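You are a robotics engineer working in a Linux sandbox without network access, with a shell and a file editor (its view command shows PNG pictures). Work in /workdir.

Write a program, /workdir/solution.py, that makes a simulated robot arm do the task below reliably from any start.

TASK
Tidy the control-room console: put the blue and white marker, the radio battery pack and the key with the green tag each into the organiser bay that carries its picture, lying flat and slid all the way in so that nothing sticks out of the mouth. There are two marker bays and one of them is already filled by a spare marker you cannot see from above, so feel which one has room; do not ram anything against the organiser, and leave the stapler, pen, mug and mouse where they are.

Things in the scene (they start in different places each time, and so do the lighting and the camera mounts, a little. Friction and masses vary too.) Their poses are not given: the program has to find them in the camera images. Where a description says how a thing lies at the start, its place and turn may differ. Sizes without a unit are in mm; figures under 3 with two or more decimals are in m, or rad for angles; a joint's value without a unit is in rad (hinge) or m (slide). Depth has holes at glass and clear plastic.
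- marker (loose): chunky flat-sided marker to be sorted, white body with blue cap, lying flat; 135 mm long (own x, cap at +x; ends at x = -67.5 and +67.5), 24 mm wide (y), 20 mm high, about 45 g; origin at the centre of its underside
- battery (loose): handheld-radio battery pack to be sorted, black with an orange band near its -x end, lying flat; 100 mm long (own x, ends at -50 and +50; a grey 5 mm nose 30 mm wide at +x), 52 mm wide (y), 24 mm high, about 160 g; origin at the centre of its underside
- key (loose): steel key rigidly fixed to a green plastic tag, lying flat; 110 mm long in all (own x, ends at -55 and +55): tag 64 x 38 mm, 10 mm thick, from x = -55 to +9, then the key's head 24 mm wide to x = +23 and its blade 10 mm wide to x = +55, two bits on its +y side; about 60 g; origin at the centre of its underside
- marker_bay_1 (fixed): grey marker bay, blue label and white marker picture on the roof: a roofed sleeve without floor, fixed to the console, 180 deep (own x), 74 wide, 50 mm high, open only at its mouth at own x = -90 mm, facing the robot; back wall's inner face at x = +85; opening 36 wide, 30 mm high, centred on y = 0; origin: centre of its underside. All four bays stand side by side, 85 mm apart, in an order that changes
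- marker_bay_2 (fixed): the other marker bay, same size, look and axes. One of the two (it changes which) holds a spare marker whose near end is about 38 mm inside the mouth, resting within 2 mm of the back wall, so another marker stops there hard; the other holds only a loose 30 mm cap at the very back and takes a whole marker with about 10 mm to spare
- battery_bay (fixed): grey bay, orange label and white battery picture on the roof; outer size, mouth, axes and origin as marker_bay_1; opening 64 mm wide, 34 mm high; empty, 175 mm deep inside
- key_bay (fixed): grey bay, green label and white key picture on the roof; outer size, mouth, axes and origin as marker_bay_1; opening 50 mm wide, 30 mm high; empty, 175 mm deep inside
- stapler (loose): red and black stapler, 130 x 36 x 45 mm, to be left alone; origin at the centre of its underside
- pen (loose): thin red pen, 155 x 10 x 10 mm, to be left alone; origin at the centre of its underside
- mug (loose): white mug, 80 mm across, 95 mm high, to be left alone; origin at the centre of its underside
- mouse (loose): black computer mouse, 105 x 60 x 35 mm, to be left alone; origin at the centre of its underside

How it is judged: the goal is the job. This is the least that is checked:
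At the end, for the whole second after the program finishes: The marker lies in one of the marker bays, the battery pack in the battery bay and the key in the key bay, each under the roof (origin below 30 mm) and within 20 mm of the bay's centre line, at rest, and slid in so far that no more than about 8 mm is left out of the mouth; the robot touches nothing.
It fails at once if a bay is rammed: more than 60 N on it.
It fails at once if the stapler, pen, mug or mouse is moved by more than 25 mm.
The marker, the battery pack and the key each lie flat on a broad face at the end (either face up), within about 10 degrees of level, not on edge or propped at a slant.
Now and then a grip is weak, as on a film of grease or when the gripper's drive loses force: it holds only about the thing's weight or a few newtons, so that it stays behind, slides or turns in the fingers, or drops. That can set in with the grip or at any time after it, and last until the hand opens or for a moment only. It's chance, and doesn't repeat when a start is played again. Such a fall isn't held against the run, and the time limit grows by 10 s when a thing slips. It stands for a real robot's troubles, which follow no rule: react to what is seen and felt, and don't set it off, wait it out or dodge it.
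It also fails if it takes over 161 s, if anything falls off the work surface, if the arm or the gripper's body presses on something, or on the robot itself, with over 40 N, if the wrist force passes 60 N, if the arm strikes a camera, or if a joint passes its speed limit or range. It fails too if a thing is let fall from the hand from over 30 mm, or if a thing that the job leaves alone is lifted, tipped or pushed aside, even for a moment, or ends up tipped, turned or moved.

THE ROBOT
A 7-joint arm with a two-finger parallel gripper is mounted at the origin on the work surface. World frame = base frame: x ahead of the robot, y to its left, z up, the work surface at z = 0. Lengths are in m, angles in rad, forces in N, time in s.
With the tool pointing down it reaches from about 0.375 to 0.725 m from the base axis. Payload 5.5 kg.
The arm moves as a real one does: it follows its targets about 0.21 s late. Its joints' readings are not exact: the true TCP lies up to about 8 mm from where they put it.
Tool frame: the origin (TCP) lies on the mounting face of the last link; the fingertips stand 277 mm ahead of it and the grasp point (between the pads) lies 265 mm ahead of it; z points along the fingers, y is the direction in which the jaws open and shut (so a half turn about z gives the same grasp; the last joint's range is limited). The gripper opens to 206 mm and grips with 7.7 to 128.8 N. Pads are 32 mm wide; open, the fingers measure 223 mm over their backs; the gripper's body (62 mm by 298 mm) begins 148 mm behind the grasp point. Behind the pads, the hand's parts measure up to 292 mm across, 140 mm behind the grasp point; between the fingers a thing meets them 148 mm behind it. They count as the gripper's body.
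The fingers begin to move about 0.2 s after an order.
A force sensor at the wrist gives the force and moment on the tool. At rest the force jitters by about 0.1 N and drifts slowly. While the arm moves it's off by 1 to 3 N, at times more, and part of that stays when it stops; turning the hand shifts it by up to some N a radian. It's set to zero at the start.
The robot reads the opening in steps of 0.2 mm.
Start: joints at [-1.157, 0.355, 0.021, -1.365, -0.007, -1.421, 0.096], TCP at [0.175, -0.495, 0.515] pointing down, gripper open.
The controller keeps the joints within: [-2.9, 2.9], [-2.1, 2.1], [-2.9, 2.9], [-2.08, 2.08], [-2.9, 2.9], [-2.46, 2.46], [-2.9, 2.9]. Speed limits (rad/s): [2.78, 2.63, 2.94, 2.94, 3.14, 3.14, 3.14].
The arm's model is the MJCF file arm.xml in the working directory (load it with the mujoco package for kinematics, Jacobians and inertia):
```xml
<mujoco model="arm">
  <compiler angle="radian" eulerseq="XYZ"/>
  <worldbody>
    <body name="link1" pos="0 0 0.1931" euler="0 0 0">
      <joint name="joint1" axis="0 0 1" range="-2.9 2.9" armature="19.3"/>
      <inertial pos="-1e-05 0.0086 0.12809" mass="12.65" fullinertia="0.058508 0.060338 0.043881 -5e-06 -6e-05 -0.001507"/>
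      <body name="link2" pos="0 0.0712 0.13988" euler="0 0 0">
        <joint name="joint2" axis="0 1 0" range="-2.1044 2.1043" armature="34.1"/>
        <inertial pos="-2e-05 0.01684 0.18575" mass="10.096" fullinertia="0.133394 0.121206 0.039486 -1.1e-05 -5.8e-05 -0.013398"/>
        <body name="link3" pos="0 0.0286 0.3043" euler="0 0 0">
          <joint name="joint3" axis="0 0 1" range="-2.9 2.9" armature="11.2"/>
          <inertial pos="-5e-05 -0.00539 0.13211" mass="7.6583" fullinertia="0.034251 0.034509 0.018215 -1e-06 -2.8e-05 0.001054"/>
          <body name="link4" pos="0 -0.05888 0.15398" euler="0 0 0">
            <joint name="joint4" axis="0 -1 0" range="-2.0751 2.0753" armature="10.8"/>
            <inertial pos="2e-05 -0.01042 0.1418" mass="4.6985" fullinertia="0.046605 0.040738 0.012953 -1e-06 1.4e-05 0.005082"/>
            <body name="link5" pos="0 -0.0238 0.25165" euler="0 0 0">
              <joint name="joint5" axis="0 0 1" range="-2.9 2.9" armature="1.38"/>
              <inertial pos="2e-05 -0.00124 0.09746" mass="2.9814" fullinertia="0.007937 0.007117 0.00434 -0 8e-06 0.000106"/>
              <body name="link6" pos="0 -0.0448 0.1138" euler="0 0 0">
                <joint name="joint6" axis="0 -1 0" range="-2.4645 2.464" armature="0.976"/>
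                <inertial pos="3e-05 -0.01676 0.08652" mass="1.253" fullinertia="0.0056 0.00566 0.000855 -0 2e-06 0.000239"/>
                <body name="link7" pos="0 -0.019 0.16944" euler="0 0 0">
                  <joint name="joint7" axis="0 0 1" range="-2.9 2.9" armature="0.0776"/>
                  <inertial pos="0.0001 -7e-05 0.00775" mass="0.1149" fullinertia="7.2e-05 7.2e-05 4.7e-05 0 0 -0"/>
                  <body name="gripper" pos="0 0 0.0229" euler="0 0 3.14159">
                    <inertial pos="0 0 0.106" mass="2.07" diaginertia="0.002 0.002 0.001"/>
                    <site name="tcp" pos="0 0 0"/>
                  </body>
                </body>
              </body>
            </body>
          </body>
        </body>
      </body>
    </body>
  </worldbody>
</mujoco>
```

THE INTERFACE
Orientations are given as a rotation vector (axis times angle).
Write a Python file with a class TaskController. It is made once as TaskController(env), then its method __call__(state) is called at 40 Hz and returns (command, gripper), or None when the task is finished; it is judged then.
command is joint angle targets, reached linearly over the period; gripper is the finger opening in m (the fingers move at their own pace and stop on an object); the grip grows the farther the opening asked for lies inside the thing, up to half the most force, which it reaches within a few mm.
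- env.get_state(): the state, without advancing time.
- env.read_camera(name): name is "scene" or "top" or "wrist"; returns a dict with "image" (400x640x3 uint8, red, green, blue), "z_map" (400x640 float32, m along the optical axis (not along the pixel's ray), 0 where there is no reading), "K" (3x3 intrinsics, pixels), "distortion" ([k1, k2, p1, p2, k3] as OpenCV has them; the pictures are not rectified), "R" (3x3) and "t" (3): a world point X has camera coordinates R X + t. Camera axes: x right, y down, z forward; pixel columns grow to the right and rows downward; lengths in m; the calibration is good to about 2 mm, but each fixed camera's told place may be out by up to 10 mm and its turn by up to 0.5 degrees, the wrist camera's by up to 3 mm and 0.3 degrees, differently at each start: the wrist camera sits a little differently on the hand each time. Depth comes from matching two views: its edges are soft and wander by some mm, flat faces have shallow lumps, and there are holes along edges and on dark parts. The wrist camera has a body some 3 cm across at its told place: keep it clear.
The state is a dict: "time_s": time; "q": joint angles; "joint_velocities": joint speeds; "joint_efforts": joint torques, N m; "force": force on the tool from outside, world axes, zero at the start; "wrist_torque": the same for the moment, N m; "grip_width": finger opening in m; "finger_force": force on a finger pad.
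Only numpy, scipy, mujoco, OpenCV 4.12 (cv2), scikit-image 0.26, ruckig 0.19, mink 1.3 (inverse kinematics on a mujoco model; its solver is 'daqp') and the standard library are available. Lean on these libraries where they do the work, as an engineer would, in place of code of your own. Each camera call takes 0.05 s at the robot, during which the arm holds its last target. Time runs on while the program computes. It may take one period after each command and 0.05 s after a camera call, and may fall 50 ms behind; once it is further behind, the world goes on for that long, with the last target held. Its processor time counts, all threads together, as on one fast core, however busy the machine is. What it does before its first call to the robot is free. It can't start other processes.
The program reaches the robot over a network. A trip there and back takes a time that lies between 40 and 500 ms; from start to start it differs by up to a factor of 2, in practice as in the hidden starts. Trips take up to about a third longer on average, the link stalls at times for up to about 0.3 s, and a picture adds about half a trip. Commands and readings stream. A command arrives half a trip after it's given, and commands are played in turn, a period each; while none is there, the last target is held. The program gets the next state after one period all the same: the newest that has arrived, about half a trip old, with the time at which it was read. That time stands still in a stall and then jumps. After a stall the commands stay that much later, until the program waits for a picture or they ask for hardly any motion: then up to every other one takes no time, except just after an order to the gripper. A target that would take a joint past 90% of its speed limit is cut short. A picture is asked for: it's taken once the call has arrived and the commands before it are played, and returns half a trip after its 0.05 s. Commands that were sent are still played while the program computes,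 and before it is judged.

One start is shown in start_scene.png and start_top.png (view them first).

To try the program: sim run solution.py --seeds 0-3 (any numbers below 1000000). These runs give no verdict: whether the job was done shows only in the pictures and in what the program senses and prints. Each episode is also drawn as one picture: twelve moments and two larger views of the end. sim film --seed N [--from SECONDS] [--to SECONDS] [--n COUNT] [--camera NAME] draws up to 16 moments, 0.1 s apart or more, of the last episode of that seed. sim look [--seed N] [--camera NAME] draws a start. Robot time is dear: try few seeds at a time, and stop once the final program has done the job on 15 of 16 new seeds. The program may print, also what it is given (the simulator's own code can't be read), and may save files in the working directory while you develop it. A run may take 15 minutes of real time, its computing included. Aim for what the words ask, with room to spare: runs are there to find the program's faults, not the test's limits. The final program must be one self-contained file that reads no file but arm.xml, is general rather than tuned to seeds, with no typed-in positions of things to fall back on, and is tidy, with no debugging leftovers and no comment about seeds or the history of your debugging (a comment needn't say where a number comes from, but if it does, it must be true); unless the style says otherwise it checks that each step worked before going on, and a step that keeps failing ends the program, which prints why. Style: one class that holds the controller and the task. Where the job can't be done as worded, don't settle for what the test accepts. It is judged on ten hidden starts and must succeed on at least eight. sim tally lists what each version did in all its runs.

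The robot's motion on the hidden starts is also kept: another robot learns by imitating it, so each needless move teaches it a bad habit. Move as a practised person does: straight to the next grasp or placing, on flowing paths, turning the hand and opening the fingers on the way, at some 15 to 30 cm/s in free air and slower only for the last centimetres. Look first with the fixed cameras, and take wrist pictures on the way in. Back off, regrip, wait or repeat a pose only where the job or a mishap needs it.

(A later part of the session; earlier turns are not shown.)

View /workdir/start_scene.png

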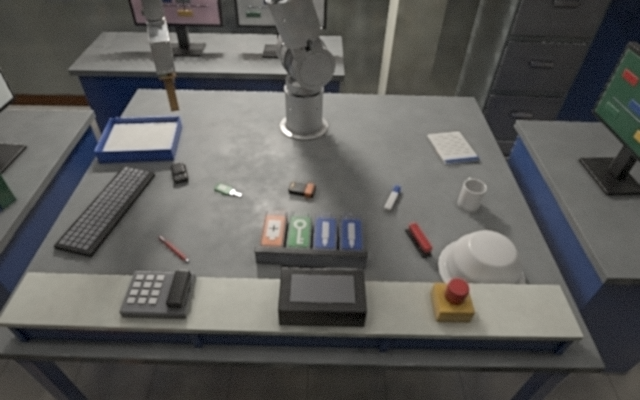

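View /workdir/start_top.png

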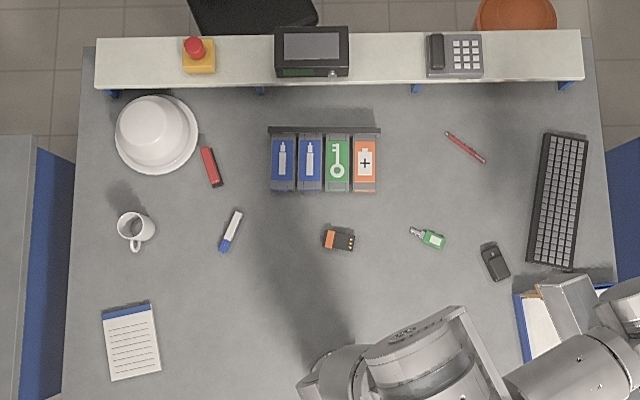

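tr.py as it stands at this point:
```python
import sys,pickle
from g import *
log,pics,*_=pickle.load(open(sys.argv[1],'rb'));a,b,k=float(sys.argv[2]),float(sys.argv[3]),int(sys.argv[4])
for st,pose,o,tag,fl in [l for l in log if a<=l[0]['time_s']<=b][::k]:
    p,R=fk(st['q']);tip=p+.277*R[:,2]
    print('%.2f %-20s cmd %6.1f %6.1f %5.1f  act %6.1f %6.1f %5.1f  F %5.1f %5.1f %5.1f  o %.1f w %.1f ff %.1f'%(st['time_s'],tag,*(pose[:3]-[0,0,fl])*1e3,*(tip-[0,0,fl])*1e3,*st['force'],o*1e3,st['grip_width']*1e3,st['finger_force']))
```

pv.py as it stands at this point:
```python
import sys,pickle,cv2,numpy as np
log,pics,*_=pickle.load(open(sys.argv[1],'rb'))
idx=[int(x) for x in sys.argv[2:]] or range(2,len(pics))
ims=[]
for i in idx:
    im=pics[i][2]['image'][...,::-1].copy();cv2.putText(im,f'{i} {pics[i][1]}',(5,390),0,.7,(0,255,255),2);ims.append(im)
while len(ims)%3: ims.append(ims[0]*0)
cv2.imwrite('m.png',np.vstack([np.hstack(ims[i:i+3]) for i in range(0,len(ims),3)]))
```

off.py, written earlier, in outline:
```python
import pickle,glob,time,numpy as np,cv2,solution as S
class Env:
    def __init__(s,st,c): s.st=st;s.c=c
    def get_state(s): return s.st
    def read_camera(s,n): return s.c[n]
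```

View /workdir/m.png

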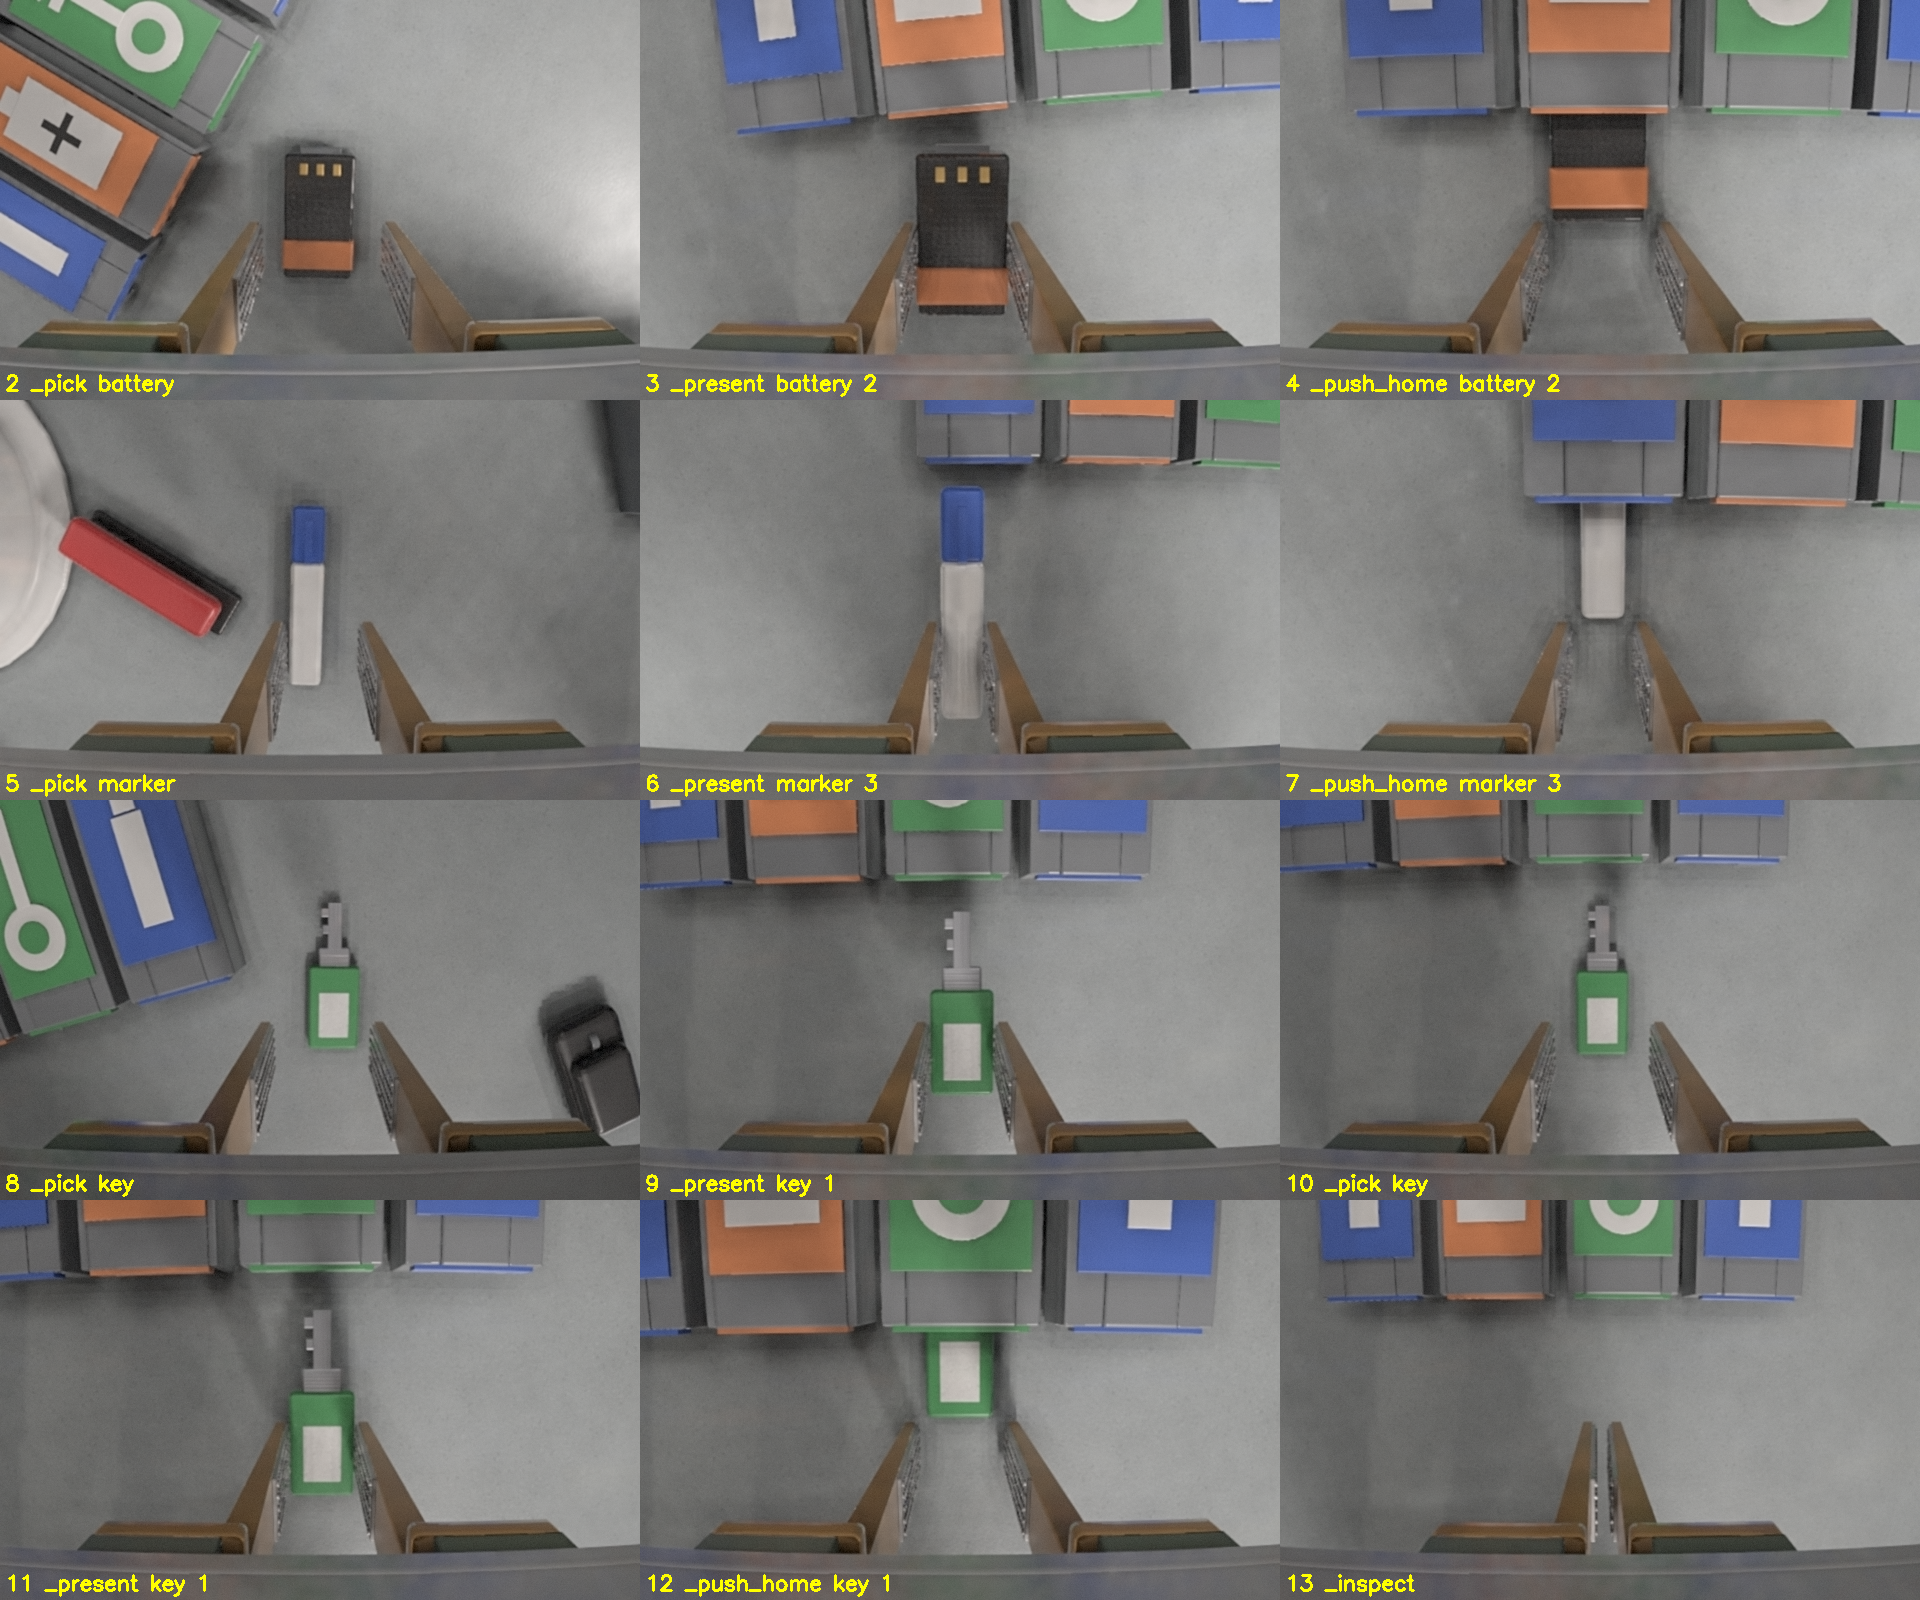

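```bash
cd /workdir; python tr.py logs/0.06274.pkl 38 46.5 4 | cut -c1-130 | awk 'NR%1==0' | tail -75; python pv.py logs/0.08945.pkl 8
cat > dyn.py <<'E'
import pickle,numpy as np,solution as S,glob
from off import Env
from scipy.optimize import least_squares
from scipy.signal import lsim
segs=[]
for f in glob.glob('logs/*.pkl'):
    log,pics,*_=pickle.load(open(f,'rb'))
    c=S.TaskController(Env(log[0][0],{}))
    Q=np.array([c._command(l[1])[0] for l in log]);T=np.array([l[0]['time_s'] for l in log]);A=np.array([l[0]['q'] for l in log])
    cuts=[p[3] for p in pics[1:]]
    for a,b in zip(cuts[:-1],cuts[1:]):
        if b-a>70: segs.append((Q[a:b],T[a:b],A[a:b],log[a+3][3]))
for Q,T,A,tag in segs:
    tc=np.arange(1,len(Q)+1)*.025;tt=np.arange(-2,len(Q)*.025+2,.005);out=[]
    for j in (0,1,3,5,6):
        u=np.interp(tt,tc,Q[:,j]);sel=(T>T[0]+.7)&(T<T[0]+2.2)
        if np.ptp(A[sel,j])<.03: out.append('      -       ');continue
        def r(x):
            y=lsim(([1],[x[1]**2,2*x[2]*x[1],1]),u-u[0],tt-tt[0])[1]+u[0]
            return np.interp(T[sel]-T[0]-x[0]+2*x[2]*x[1],tt,y)-A[sel,j]
        s=least_squares(r,[.7,.05,1],bounds=([0,.005,.2],[2,.3,3]));out.append('%.3f %.3f %.2f %.1f'%(*s.x,s.fun.std()*1e3))
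    print('%-22s'%tag,' | '.join(out))
E
python dyn.py
```

View /workdir/m.png

```text
38.00 _present key 1       cmd  447.8 -229.9  63.0  act  450.2 -238.3   3.3  F  -3.1  -2.0  11.1  o 37.0 w 37.8 ff 29.7
38.14 _present key 1       cmd  445.2 -216.6  66.3  act  450.2 -238.3   3.3  F  -3.2  -2.0  11.0  o 37.0 w 37.8 ff 29.7
38.23 _present key 1       cmd  441.2 -196.5  66.5  act  450.2 -238.3   3.3  F  -3.3  -2.0  11.2  o 37.0 w 37.8 ff 29.7
38.31 _present key 1       cmd  436.2 -171.2  66.5  act  448.4 -237.5   4.1  F  -0.9  -0.4  -2.4  o 37.0 w 37.8 ff 29.6
38.46 _present key 1       cmd  430.9 -144.4  66.5  act  444.5 -235.9  18.9  F  -2.3  -0.0  -1.3  o 37.0 w 37.8 ff 29.6
38.56 _present key 1       cmd  425.7 -117.8  66.5  act  448.3 -237.1  35.8  F  -1.6  -0.8   0.3  o 37.0 w 37.8 ff 29.6
38.63 _present key 1       cmd  421.0  -94.1  66.5  act  450.0 -236.3  47.1  F  -1.5  -1.1  -0.1  o 37.0 w 37.8 ff 29.6
38.73 _present key 1       cmd  417.5  -76.7  66.5  act  450.3 -231.5  57.6  F  -1.5  -1.4   0.6  o 37.0 w 37.8 ff 29.6
38.83 _present key 1       cmd  415.4  -65.9  66.5  act  450.6 -220.8  64.5  F   0.1  -2.0   1.0  o 37.0 w 37.8 ff 29.6
38.93 _present key 1       cmd  414.6  -61.7  66.5  act  442.0 -199.0  65.9  F  -2.1  -1.0  -0.2  o 37.0 w 37.8 ff 29.6
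39.03 _present key 1       cmd  414.5  -61.3  66.5  act  434.8 -174.8  65.8  F  -1.5  -0.9  -1.4  o 37.0 w 37.8 ff 29.6
40.02 _put_down key        cmd  414.3  -61.4  65.0  act  414.3  -62.5  65.7  F  -2.0  -0.8  -0.5  o 37.0 w 37.3 ff 15.2
40.12 _put_down key        cmd  413.2  -61.9  59.5  act  414.3  -62.0  65.7  F  -2.1  -0.6  -0.7  o 37.0 w 37.3 ff 15.2
40.19 _put_down key        cmd  410.9  -63.0  47.7  act  414.4  -61.8  65.8  F  -1.8  -0.6  -0.4  o 37.0 w 37.3 ff 15.2
40.22 _put_down key        cmd  408.0  -64.3  33.2  act  414.4  -61.7  65.8  F  -2.0  -0.6  -0.5  o 37.0 w 37.3 ff 15.2
40.32 _put_down key        cmd  405.5  -65.4  20.6  act  414.5  -61.5  65.8  F  -2.0  -0.7  -0.5  o 37.0 w 37.3 ff 15.2
40.52 _put_down key        cmd  404.1  -66.1  13.7  act  414.5  -61.3  65.8  F  -2.0  -0.6  -0.5  o 37.0 w 37.3 ff 15.2
40.56 _put_down key        cmd  403.9  -66.2   9.7  act  414.5  -61.3  65.8  F  -1.9  -0.6  -0.5  o 37.0 w 37.3 ff 15.2
40.66 _put_down key        cmd  403.9  -66.2   5.7  act  415.0  -61.3  65.5  F  -1.8  -0.8  -0.1  o 37.0 w 37.3 ff 15.2
40.80 _put_down key        cmd  403.9  -66.2   3.6  act  416.5  -61.4  62.0  F  -1.8  -0.7   1.1  o 37.0 w 37.3 ff 15.2
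40.88 _put_down key        cmd  403.9  -66.2   3.5  act  415.4  -61.3  54.5  F  -1.7  -0.8   0.7  o 56.0 w 37.3 ff 15.2
40.98 _put_down key        cmd  403.9  -66.2   3.5  act  411.4  -61.4  41.3  F  -2.0  -1.2  -1.0  o 56.0 w 37.3 ff 15.2
41.09 _put_down key        cmd  403.9  -66.2   3.5  act  406.6  -62.0  27.4  F  -2.4  -1.4  -0.9  o 56.0 w 37.3 ff 15.2
41.17 _pick key            cmd  403.9  -66.2   3.6  act  404.6  -61.3  20.0  F  -2.5   0.2  -1.6  o 56.0 w 37.3 ff 15.2
41.27 _pick key            cmd  403.9  -66.2   6.3  act  404.3  -63.3  13.8  F  -2.1  -0.4  -0.2  o 56.0 w 37.3 ff 15.8
41.40 _pick key            cmd  403.9  -66.2  15.4  act  404.9  -66.8   8.5  F  -2.8   0.0   3.5  o 56.0 w 37.3 ff 17.9
41.49 _pick key            cmd  403.9  -66.2  30.2  act  404.7  -67.1   6.0  F  -3.1  -1.3  21.8  o 56.0 w 37.6 ff 23.7
41.58 _pick key            cmd  403.9  -66.2  46.3  act  404.9  -67.1   5.1  F  -7.0  -2.1  30.5  o 56.0 w 37.6 ff 26.7
41.72 _pick key            cmd  403.9  -66.2  58.6  act  405.0  -66.3   4.2  F  -1.8  -0.4   0.0  o 56.0 w 53.2 ff 0.0
41.82 _pick key            cmd  403.9  -66.2  66.0  act  404.4  -66.1   3.9  F  -2.1  -0.7  -0.0  o 56.0 w 55.7 ff 0.0
41.87 _pick key            cmd  403.9  -66.2  72.6  act  404.3  -66.1   3.8  F  -2.0  -0.5   0.2  o 56.0 w 55.9 ff 0.0
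41.97 _pick key            cmd  403.9  -66.2  78.3  act  404.2  -66.1   3.8  F  -2.3  -1.1  -0.7  o 56.0 w 55.9 ff 0.0
42.08 _pick key            cmd  403.9  -66.2  80.0  act  401.9  -65.5   7.7  F  -1.2  -0.6  -1.2  o 56.0 w 55.9 ff 0.0
42.97 _pick key            cmd  403.9  -66.2  79.8  act  403.3  -66.1  78.8  F  -2.1  -0.5  -0.0  o 56.0 w 55.9 ff 0.0
43.02 _pick key            cmd  403.9  -66.2  77.1  act  403.0  -66.1  78.9  F  -2.1  -0.7  -0.1  o 56.0 w 55.9 ff 0.0
43.12 _pick key            cmd  403.9  -66.1  68.1  act  403.1  -66.1  79.2  F  -2.1  -0.5  -0.1  o 56.0 w 55.9 ff 0.0
43.16 _pick key            cmd  404.0  -66.1  55.1  act  403.2  -66.1  79.3  F  -2.0  -0.5  -0.1  o 56.0 w 55.9 ff 0.0
43.26 _pick key            cmd  404.1  -66.0  42.7  act  403.6  -66.2  79.6  F  -2.0  -0.5   0.1  o 56.0 w 55.9 ff 0.0
43.42 _pick key            cmd  404.1  -66.0  32.4  act  403.7  -66.2  79.8  F  -2.0  -0.5  -0.1  o 56.0 w 55.9 ff 0.0
43.58 _pick key            cmd  404.1  -65.9  22.4  act  403.8  -66.2  79.8  F  -2.0  -0.5   0.0  o 56.0 w 55.9 ff 0.0
43.67 _pick key            cmd  404.1  -65.9  12.5  act  403.8  -66.2  79.8  F  -2.0  -0.5   0.0  o 56.0 w 55.9 ff 0.0
43.77 _pick key            cmd  404.1  -65.9   4.8  act  403.8  -66.2  79.8  F  -2.3  -0.5   0.1  o 56.0 w 55.9 ff 0.0
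43.88 _pick key            cmd  404.1  -65.9   2.6  act  407.9  -66.4  78.0  F  -1.0  -1.1   2.0  o 56.0 w 55.9 ff 0.0
43.88 _pick key            cmd  404.1  -65.9   2.5  act  407.9  -66.4  78.0  F  -1.0  -1.1   2.0  o 37.0 w 55.9 ff 0.0
44.07 _pick key            cmd  404.1  -65.9   2.5  act  405.4  -66.3  56.2  F  -2.2  -1.1  -0.4  o 37.0 w 55.9 ff 0.0
44.18 _pick key            cmd  404.1  -65.9   2.5  act  403.1  -66.1  41.8  F  -1.8  -0.3  -0.1  o 37.0 w 55.9 ff 0.0
44.27 _pick key            cmd  404.1  -65.9   2.5  act  403.5  -66.2  32.3  F  -1.5  -0.3  -0.3  o 37.0 w 55.9 ff 0.0
44.27 _pick key            cmd  404.1  -65.9   2.5  act  403.5  -66.2  32.3  F  -1.5  -0.3  -0.3  o 37.0 w 55.9 ff 0.0
44.36 _pick key            cmd  404.1  -65.9   2.5  act  404.1  -66.2  24.3  F  -2.8  -0.6  -0.3  o 37.0 w 55.9 ff 0.0
44.58 _pick key            cmd  404.1  -65.9   2.5  act  403.8  -67.0   7.1  F  -2.1  -0.7  -0.9  o 37.0 w 55.9 ff 0.0
44.67 _pick key            cmd  404.1  -65.9   2.5  act  403.5  -67.2   4.0  F  -2.0  -0.9  -0.4  o 37.0 w 55.9 ff 0.0
44.77 _pick key            cmd  404.1  -65.9   2.5  act  404.2  -66.2   3.3  F  -2.0  -0.6  -0.2  o 37.0 w 49.0 ff 0.0
44.85 _pick key            cmd  404.1  -65.9   2.5  act  404.7  -65.6   3.2  F  -2.0  -0.4   0.2  o 37.0 w 39.0 ff 0.1
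44.93 _present key 1       cmd  404.1  -65.9   2.9  act  404.8  -65.7   3.2  F  -1.9   0.5   2.6  o 37.0 w 37.8 ff 27.9
45.03 _present key 1       cmd  404.1  -65.9   6.9  act  404.8  -65.9   3.2  F  -1.9  -0.1   1.6  o 37.0 w 37.8 ff 30.0
45.15 _present key 1       cmd  404.1  -65.9  15.3  act  404.8  -66.0   3.1  F  -2.2   2.2  19.3  o 37.0 w 37.8 ff 30.0
45.25 _present key 1       cmd  404.2  -65.9  23.6  act  404.8  -66.0   3.1  F  -2.1   1.8  18.4  o 37.0 w 37.8 ff 30.0
45.34 _present key 1       cmd  406.3  -64.7  27.2  act  404.8  -65.9   3.1  F  -2.3   1.7  18.3  o 37.0 w 37.8 ff 30.0
45.46 _present key 1       cmd  411.0  -61.9  27.5  act  404.8  -66.0   3.1  F  -2.3   1.8  18.3  o 37.0 w 37.8 ff 30.0
45.56 _present key 1       cmd  414.3  -59.9  27.5  act  404.8  -66.0   3.1  F  -2.2   1.7  18.3  o 37.0 w 37.8 ff 30.0
45.68 _present key 1       cmd  414.7  -59.7  27.5  act  404.8  -66.0   3.1  F  -2.4   1.6  17.8  o 37.0 w 37.8 ff 30.0
_pick key                    -        |       -        |       -        |       -        |       -       
_pick key                    -        | 1.613 0.026 1.67 1.0 | 1.624 0.039 0.20 1.0 | 1.627 0.018 3.00 1.7 | 1.629 0.020 2.99 0.4
_insert key 1                -        | 1.713 0.081 0.75 0.9 |       -        |       -        |       -       
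_push key 1                  -        |       -        |       -        | 1.776 0.082 1.04 0.1 |       -       
_pick battery                -        |       -        |       -        | 1.791 0.012 2.83 0.5 | 1.726 0.186 0.51 0.3
_insert battery 3            -        |       -        |       -        | 1.927 0.049 1.47 0.3 |       -       
_push battery 3              -        |       -        | 1.618 0.071 0.98 0.8 | 1.625 0.101 0.95 0.3 | 1.625 0.111 0.91 0.1
_pick marker           1.787 0.008 1.12 6.0 |       -        | 1.685 0.184 0.20 2.6 | 1.813 0.041 1.61 0.4 |       -       
_pick marker                 -        | 1.435 0.069 0.86 0.8 | 1.446 0.028 0.20 0.8 | 1.442 0.079 1.05 0.3 | 1.458 0.020 3.00 0.3
_insert marker 1             -        | 1.346 0.046 1.08 0.9 | 1.341 0.082 0.81 0.5 |       -        |       -       
_push marker 1               -        |       -        | 1.412 0.036 3.00 0.5 | 1.419 0.039 3.00 0.6 |       -       
_pick battery                -        | 1.609 0.024 3.00 0.4 | 1.615 0.060 0.35 0.6 | 1.616 0.029 2.05 1.0 | 1.592 0.116 0.90 0.3
_insert battery 2            -        | 1.577 0.062 0.52 0.4 | 1.572 0.032 0.20 1.2 |       -        |       -       
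_push battery 2              -        | 1.402 0.022 2.98 0.4 | 1.406 0.026 3.00 0.6 | 1.412 0.030 2.92 0.3 |       -       
_pick key                    -        | 1.551 0.048 2.61 1.5 | 1.519 0.021 2.52 2.6 | 1.537 0.037 2.54 2.7 |       -       
_insert key 0                -        | 1.514 0.175 0.77 0.9 | 1.508 0.123 0.61 0.8 |       -        |       -       
_push key 0                  -        |       -        |       -        | 1.524 0.064 3.00 1.1 |       -       
_pick battery                -        |       -        |       -        |       -        |       -       
_pick battery                -        | 1.639 0.036 3.00 0.8 | 1.604 0.021 2.02 0.9 | 1.633 0.038 3.00 0.5 |       -       
_insert battery 2            -        | 1.739 0.018 3.00 0.6 |       -        | 0.472 0.117 2.65 3.7 |       -       
_push battery 2              -        |       -        |       -        | 1.678 0.157 0.73 0.4 |       -       
_pick marker                 -        | 1.677 0.180 0.45 0.6 | 1.744 0.044 0.41 0.8 | 1.745 0.020 2.20 0.6 |       -       
_insert marker 3             -        | 1.815 0.028 0.20 0.5 |       -        | 1.673 0.227 0.26 1.1 |       -       
_push marker 3               -        |       -        |       -        | 1.836 0.043 2.71 0.9 |       -       
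_pick key                    -        | 1.779 0.026 2.41 0.5 | 1.786 0.035 0.20 0.8 | 1.790 0.022 2.91 1.7 |       -       
_put_down key                -        | 1.582 0.017 1.38 0.6 | 1.551 0.063 0.93 0.3 | 1.559 0.078 1.06 0.3 |       -       
_pick key                    -        | 1.575 0.035 0.22 0.6 | 1.576 0.037 0.20 0.5 | 1.575 0.019 2.70 1.0 |       -       
_insert key 1                -        | 1.534 0.062 0.88 0.4 | 1.525 0.088 0.70 0.5 | 0.000 0.300 2.35 9.7 |       -       
_push key 1                  -        |       -        |       -        | 1.681 0.023 2.99 0.3 |       -
```

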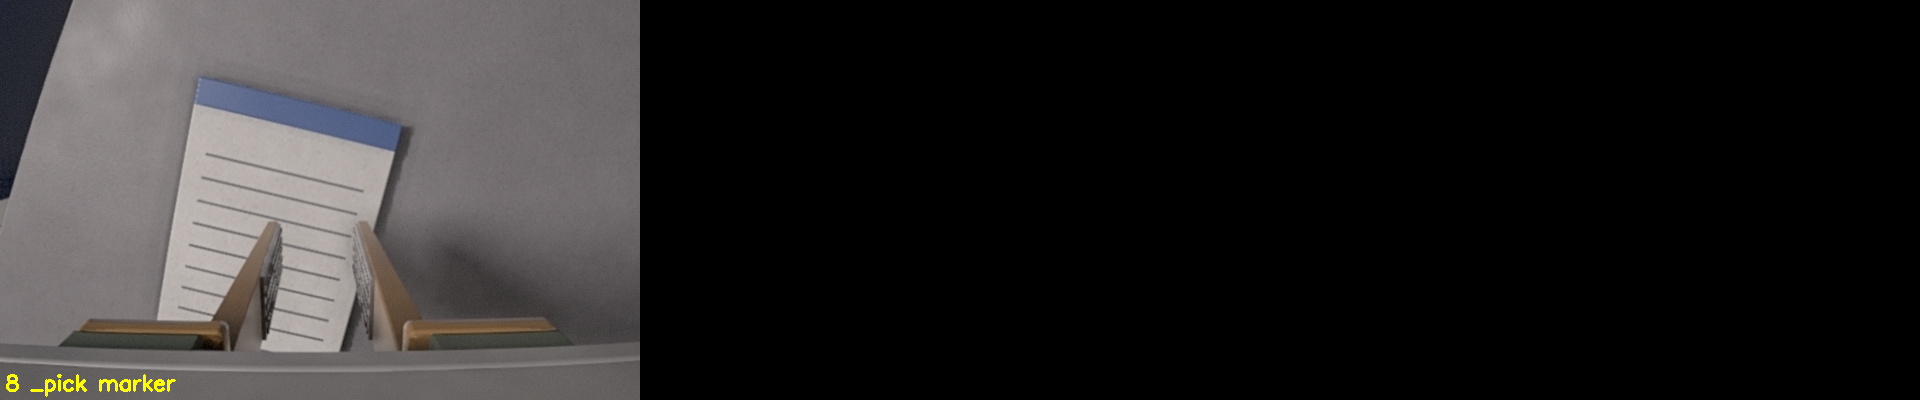

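```bash
cd /workdir; cat > dyn2.py <<'E'
exec(open('dyn.py').read().split('for Q,T,A,tag in segs')[0])
import cv2
from scipy.signal import lfilter
rows=[]
for Q,T,A,tag in [segs[i] for i in (8,9,10,11,24)]:
    tc=np.arange(1,len(Q)+1)*.025;tt=np.arange(-3,len(Q)*.025+2,.005)
    U=np.stack([np.interp(tt,tc,Q[:,j]) for j in range(7)],1);a=.005/.06;U=lfilter([a],[1,a-1],U-U[0],axis=0)+U[0]
    sel=(T>T[0]+1.2)&(T<T[0]+3.6)
    def e(d): return A[sel]-np.stack([np.interp(T[sel]-T[0]-d,tt,U[:,j]) for j in range(7)],1)
    d=min(np.arange(1,2,.005),key=lambda d:abs(e(d)).sum());E=e(d);V=np.stack([np.interp(T[sel]-T[0]-d,tt,np.gradient(U[:,j],.005)) for j in range(7)],1)
    im=np.full((300,1400,3),255,'u1');cv2.putText(im,tag+' err(10mrad=100px) | vel',(5,15),0,.5,(0,0,0))
    for j,col in zip((0,1,3,5),((0,0,0),(0,0,255),(0,160,0),(255,0,0))):
        x=(T[sel]-T[0]-1.2)*280
        cv2.polylines(im,[np.c_[x,150-E[:,j]*1e4].astype('i4')],False,col);cv2.polylines(im,[np.c_[x+700,150-V[:,j]*250].astype('i4')],False,col)
    cv2.line(im,(0,150),(1400,150),(200,200,200));rows.append(im)
cv2.imwrite('m.png',np.vstack(rows))
E
python dyn2.py
```

View /workdir/m.png

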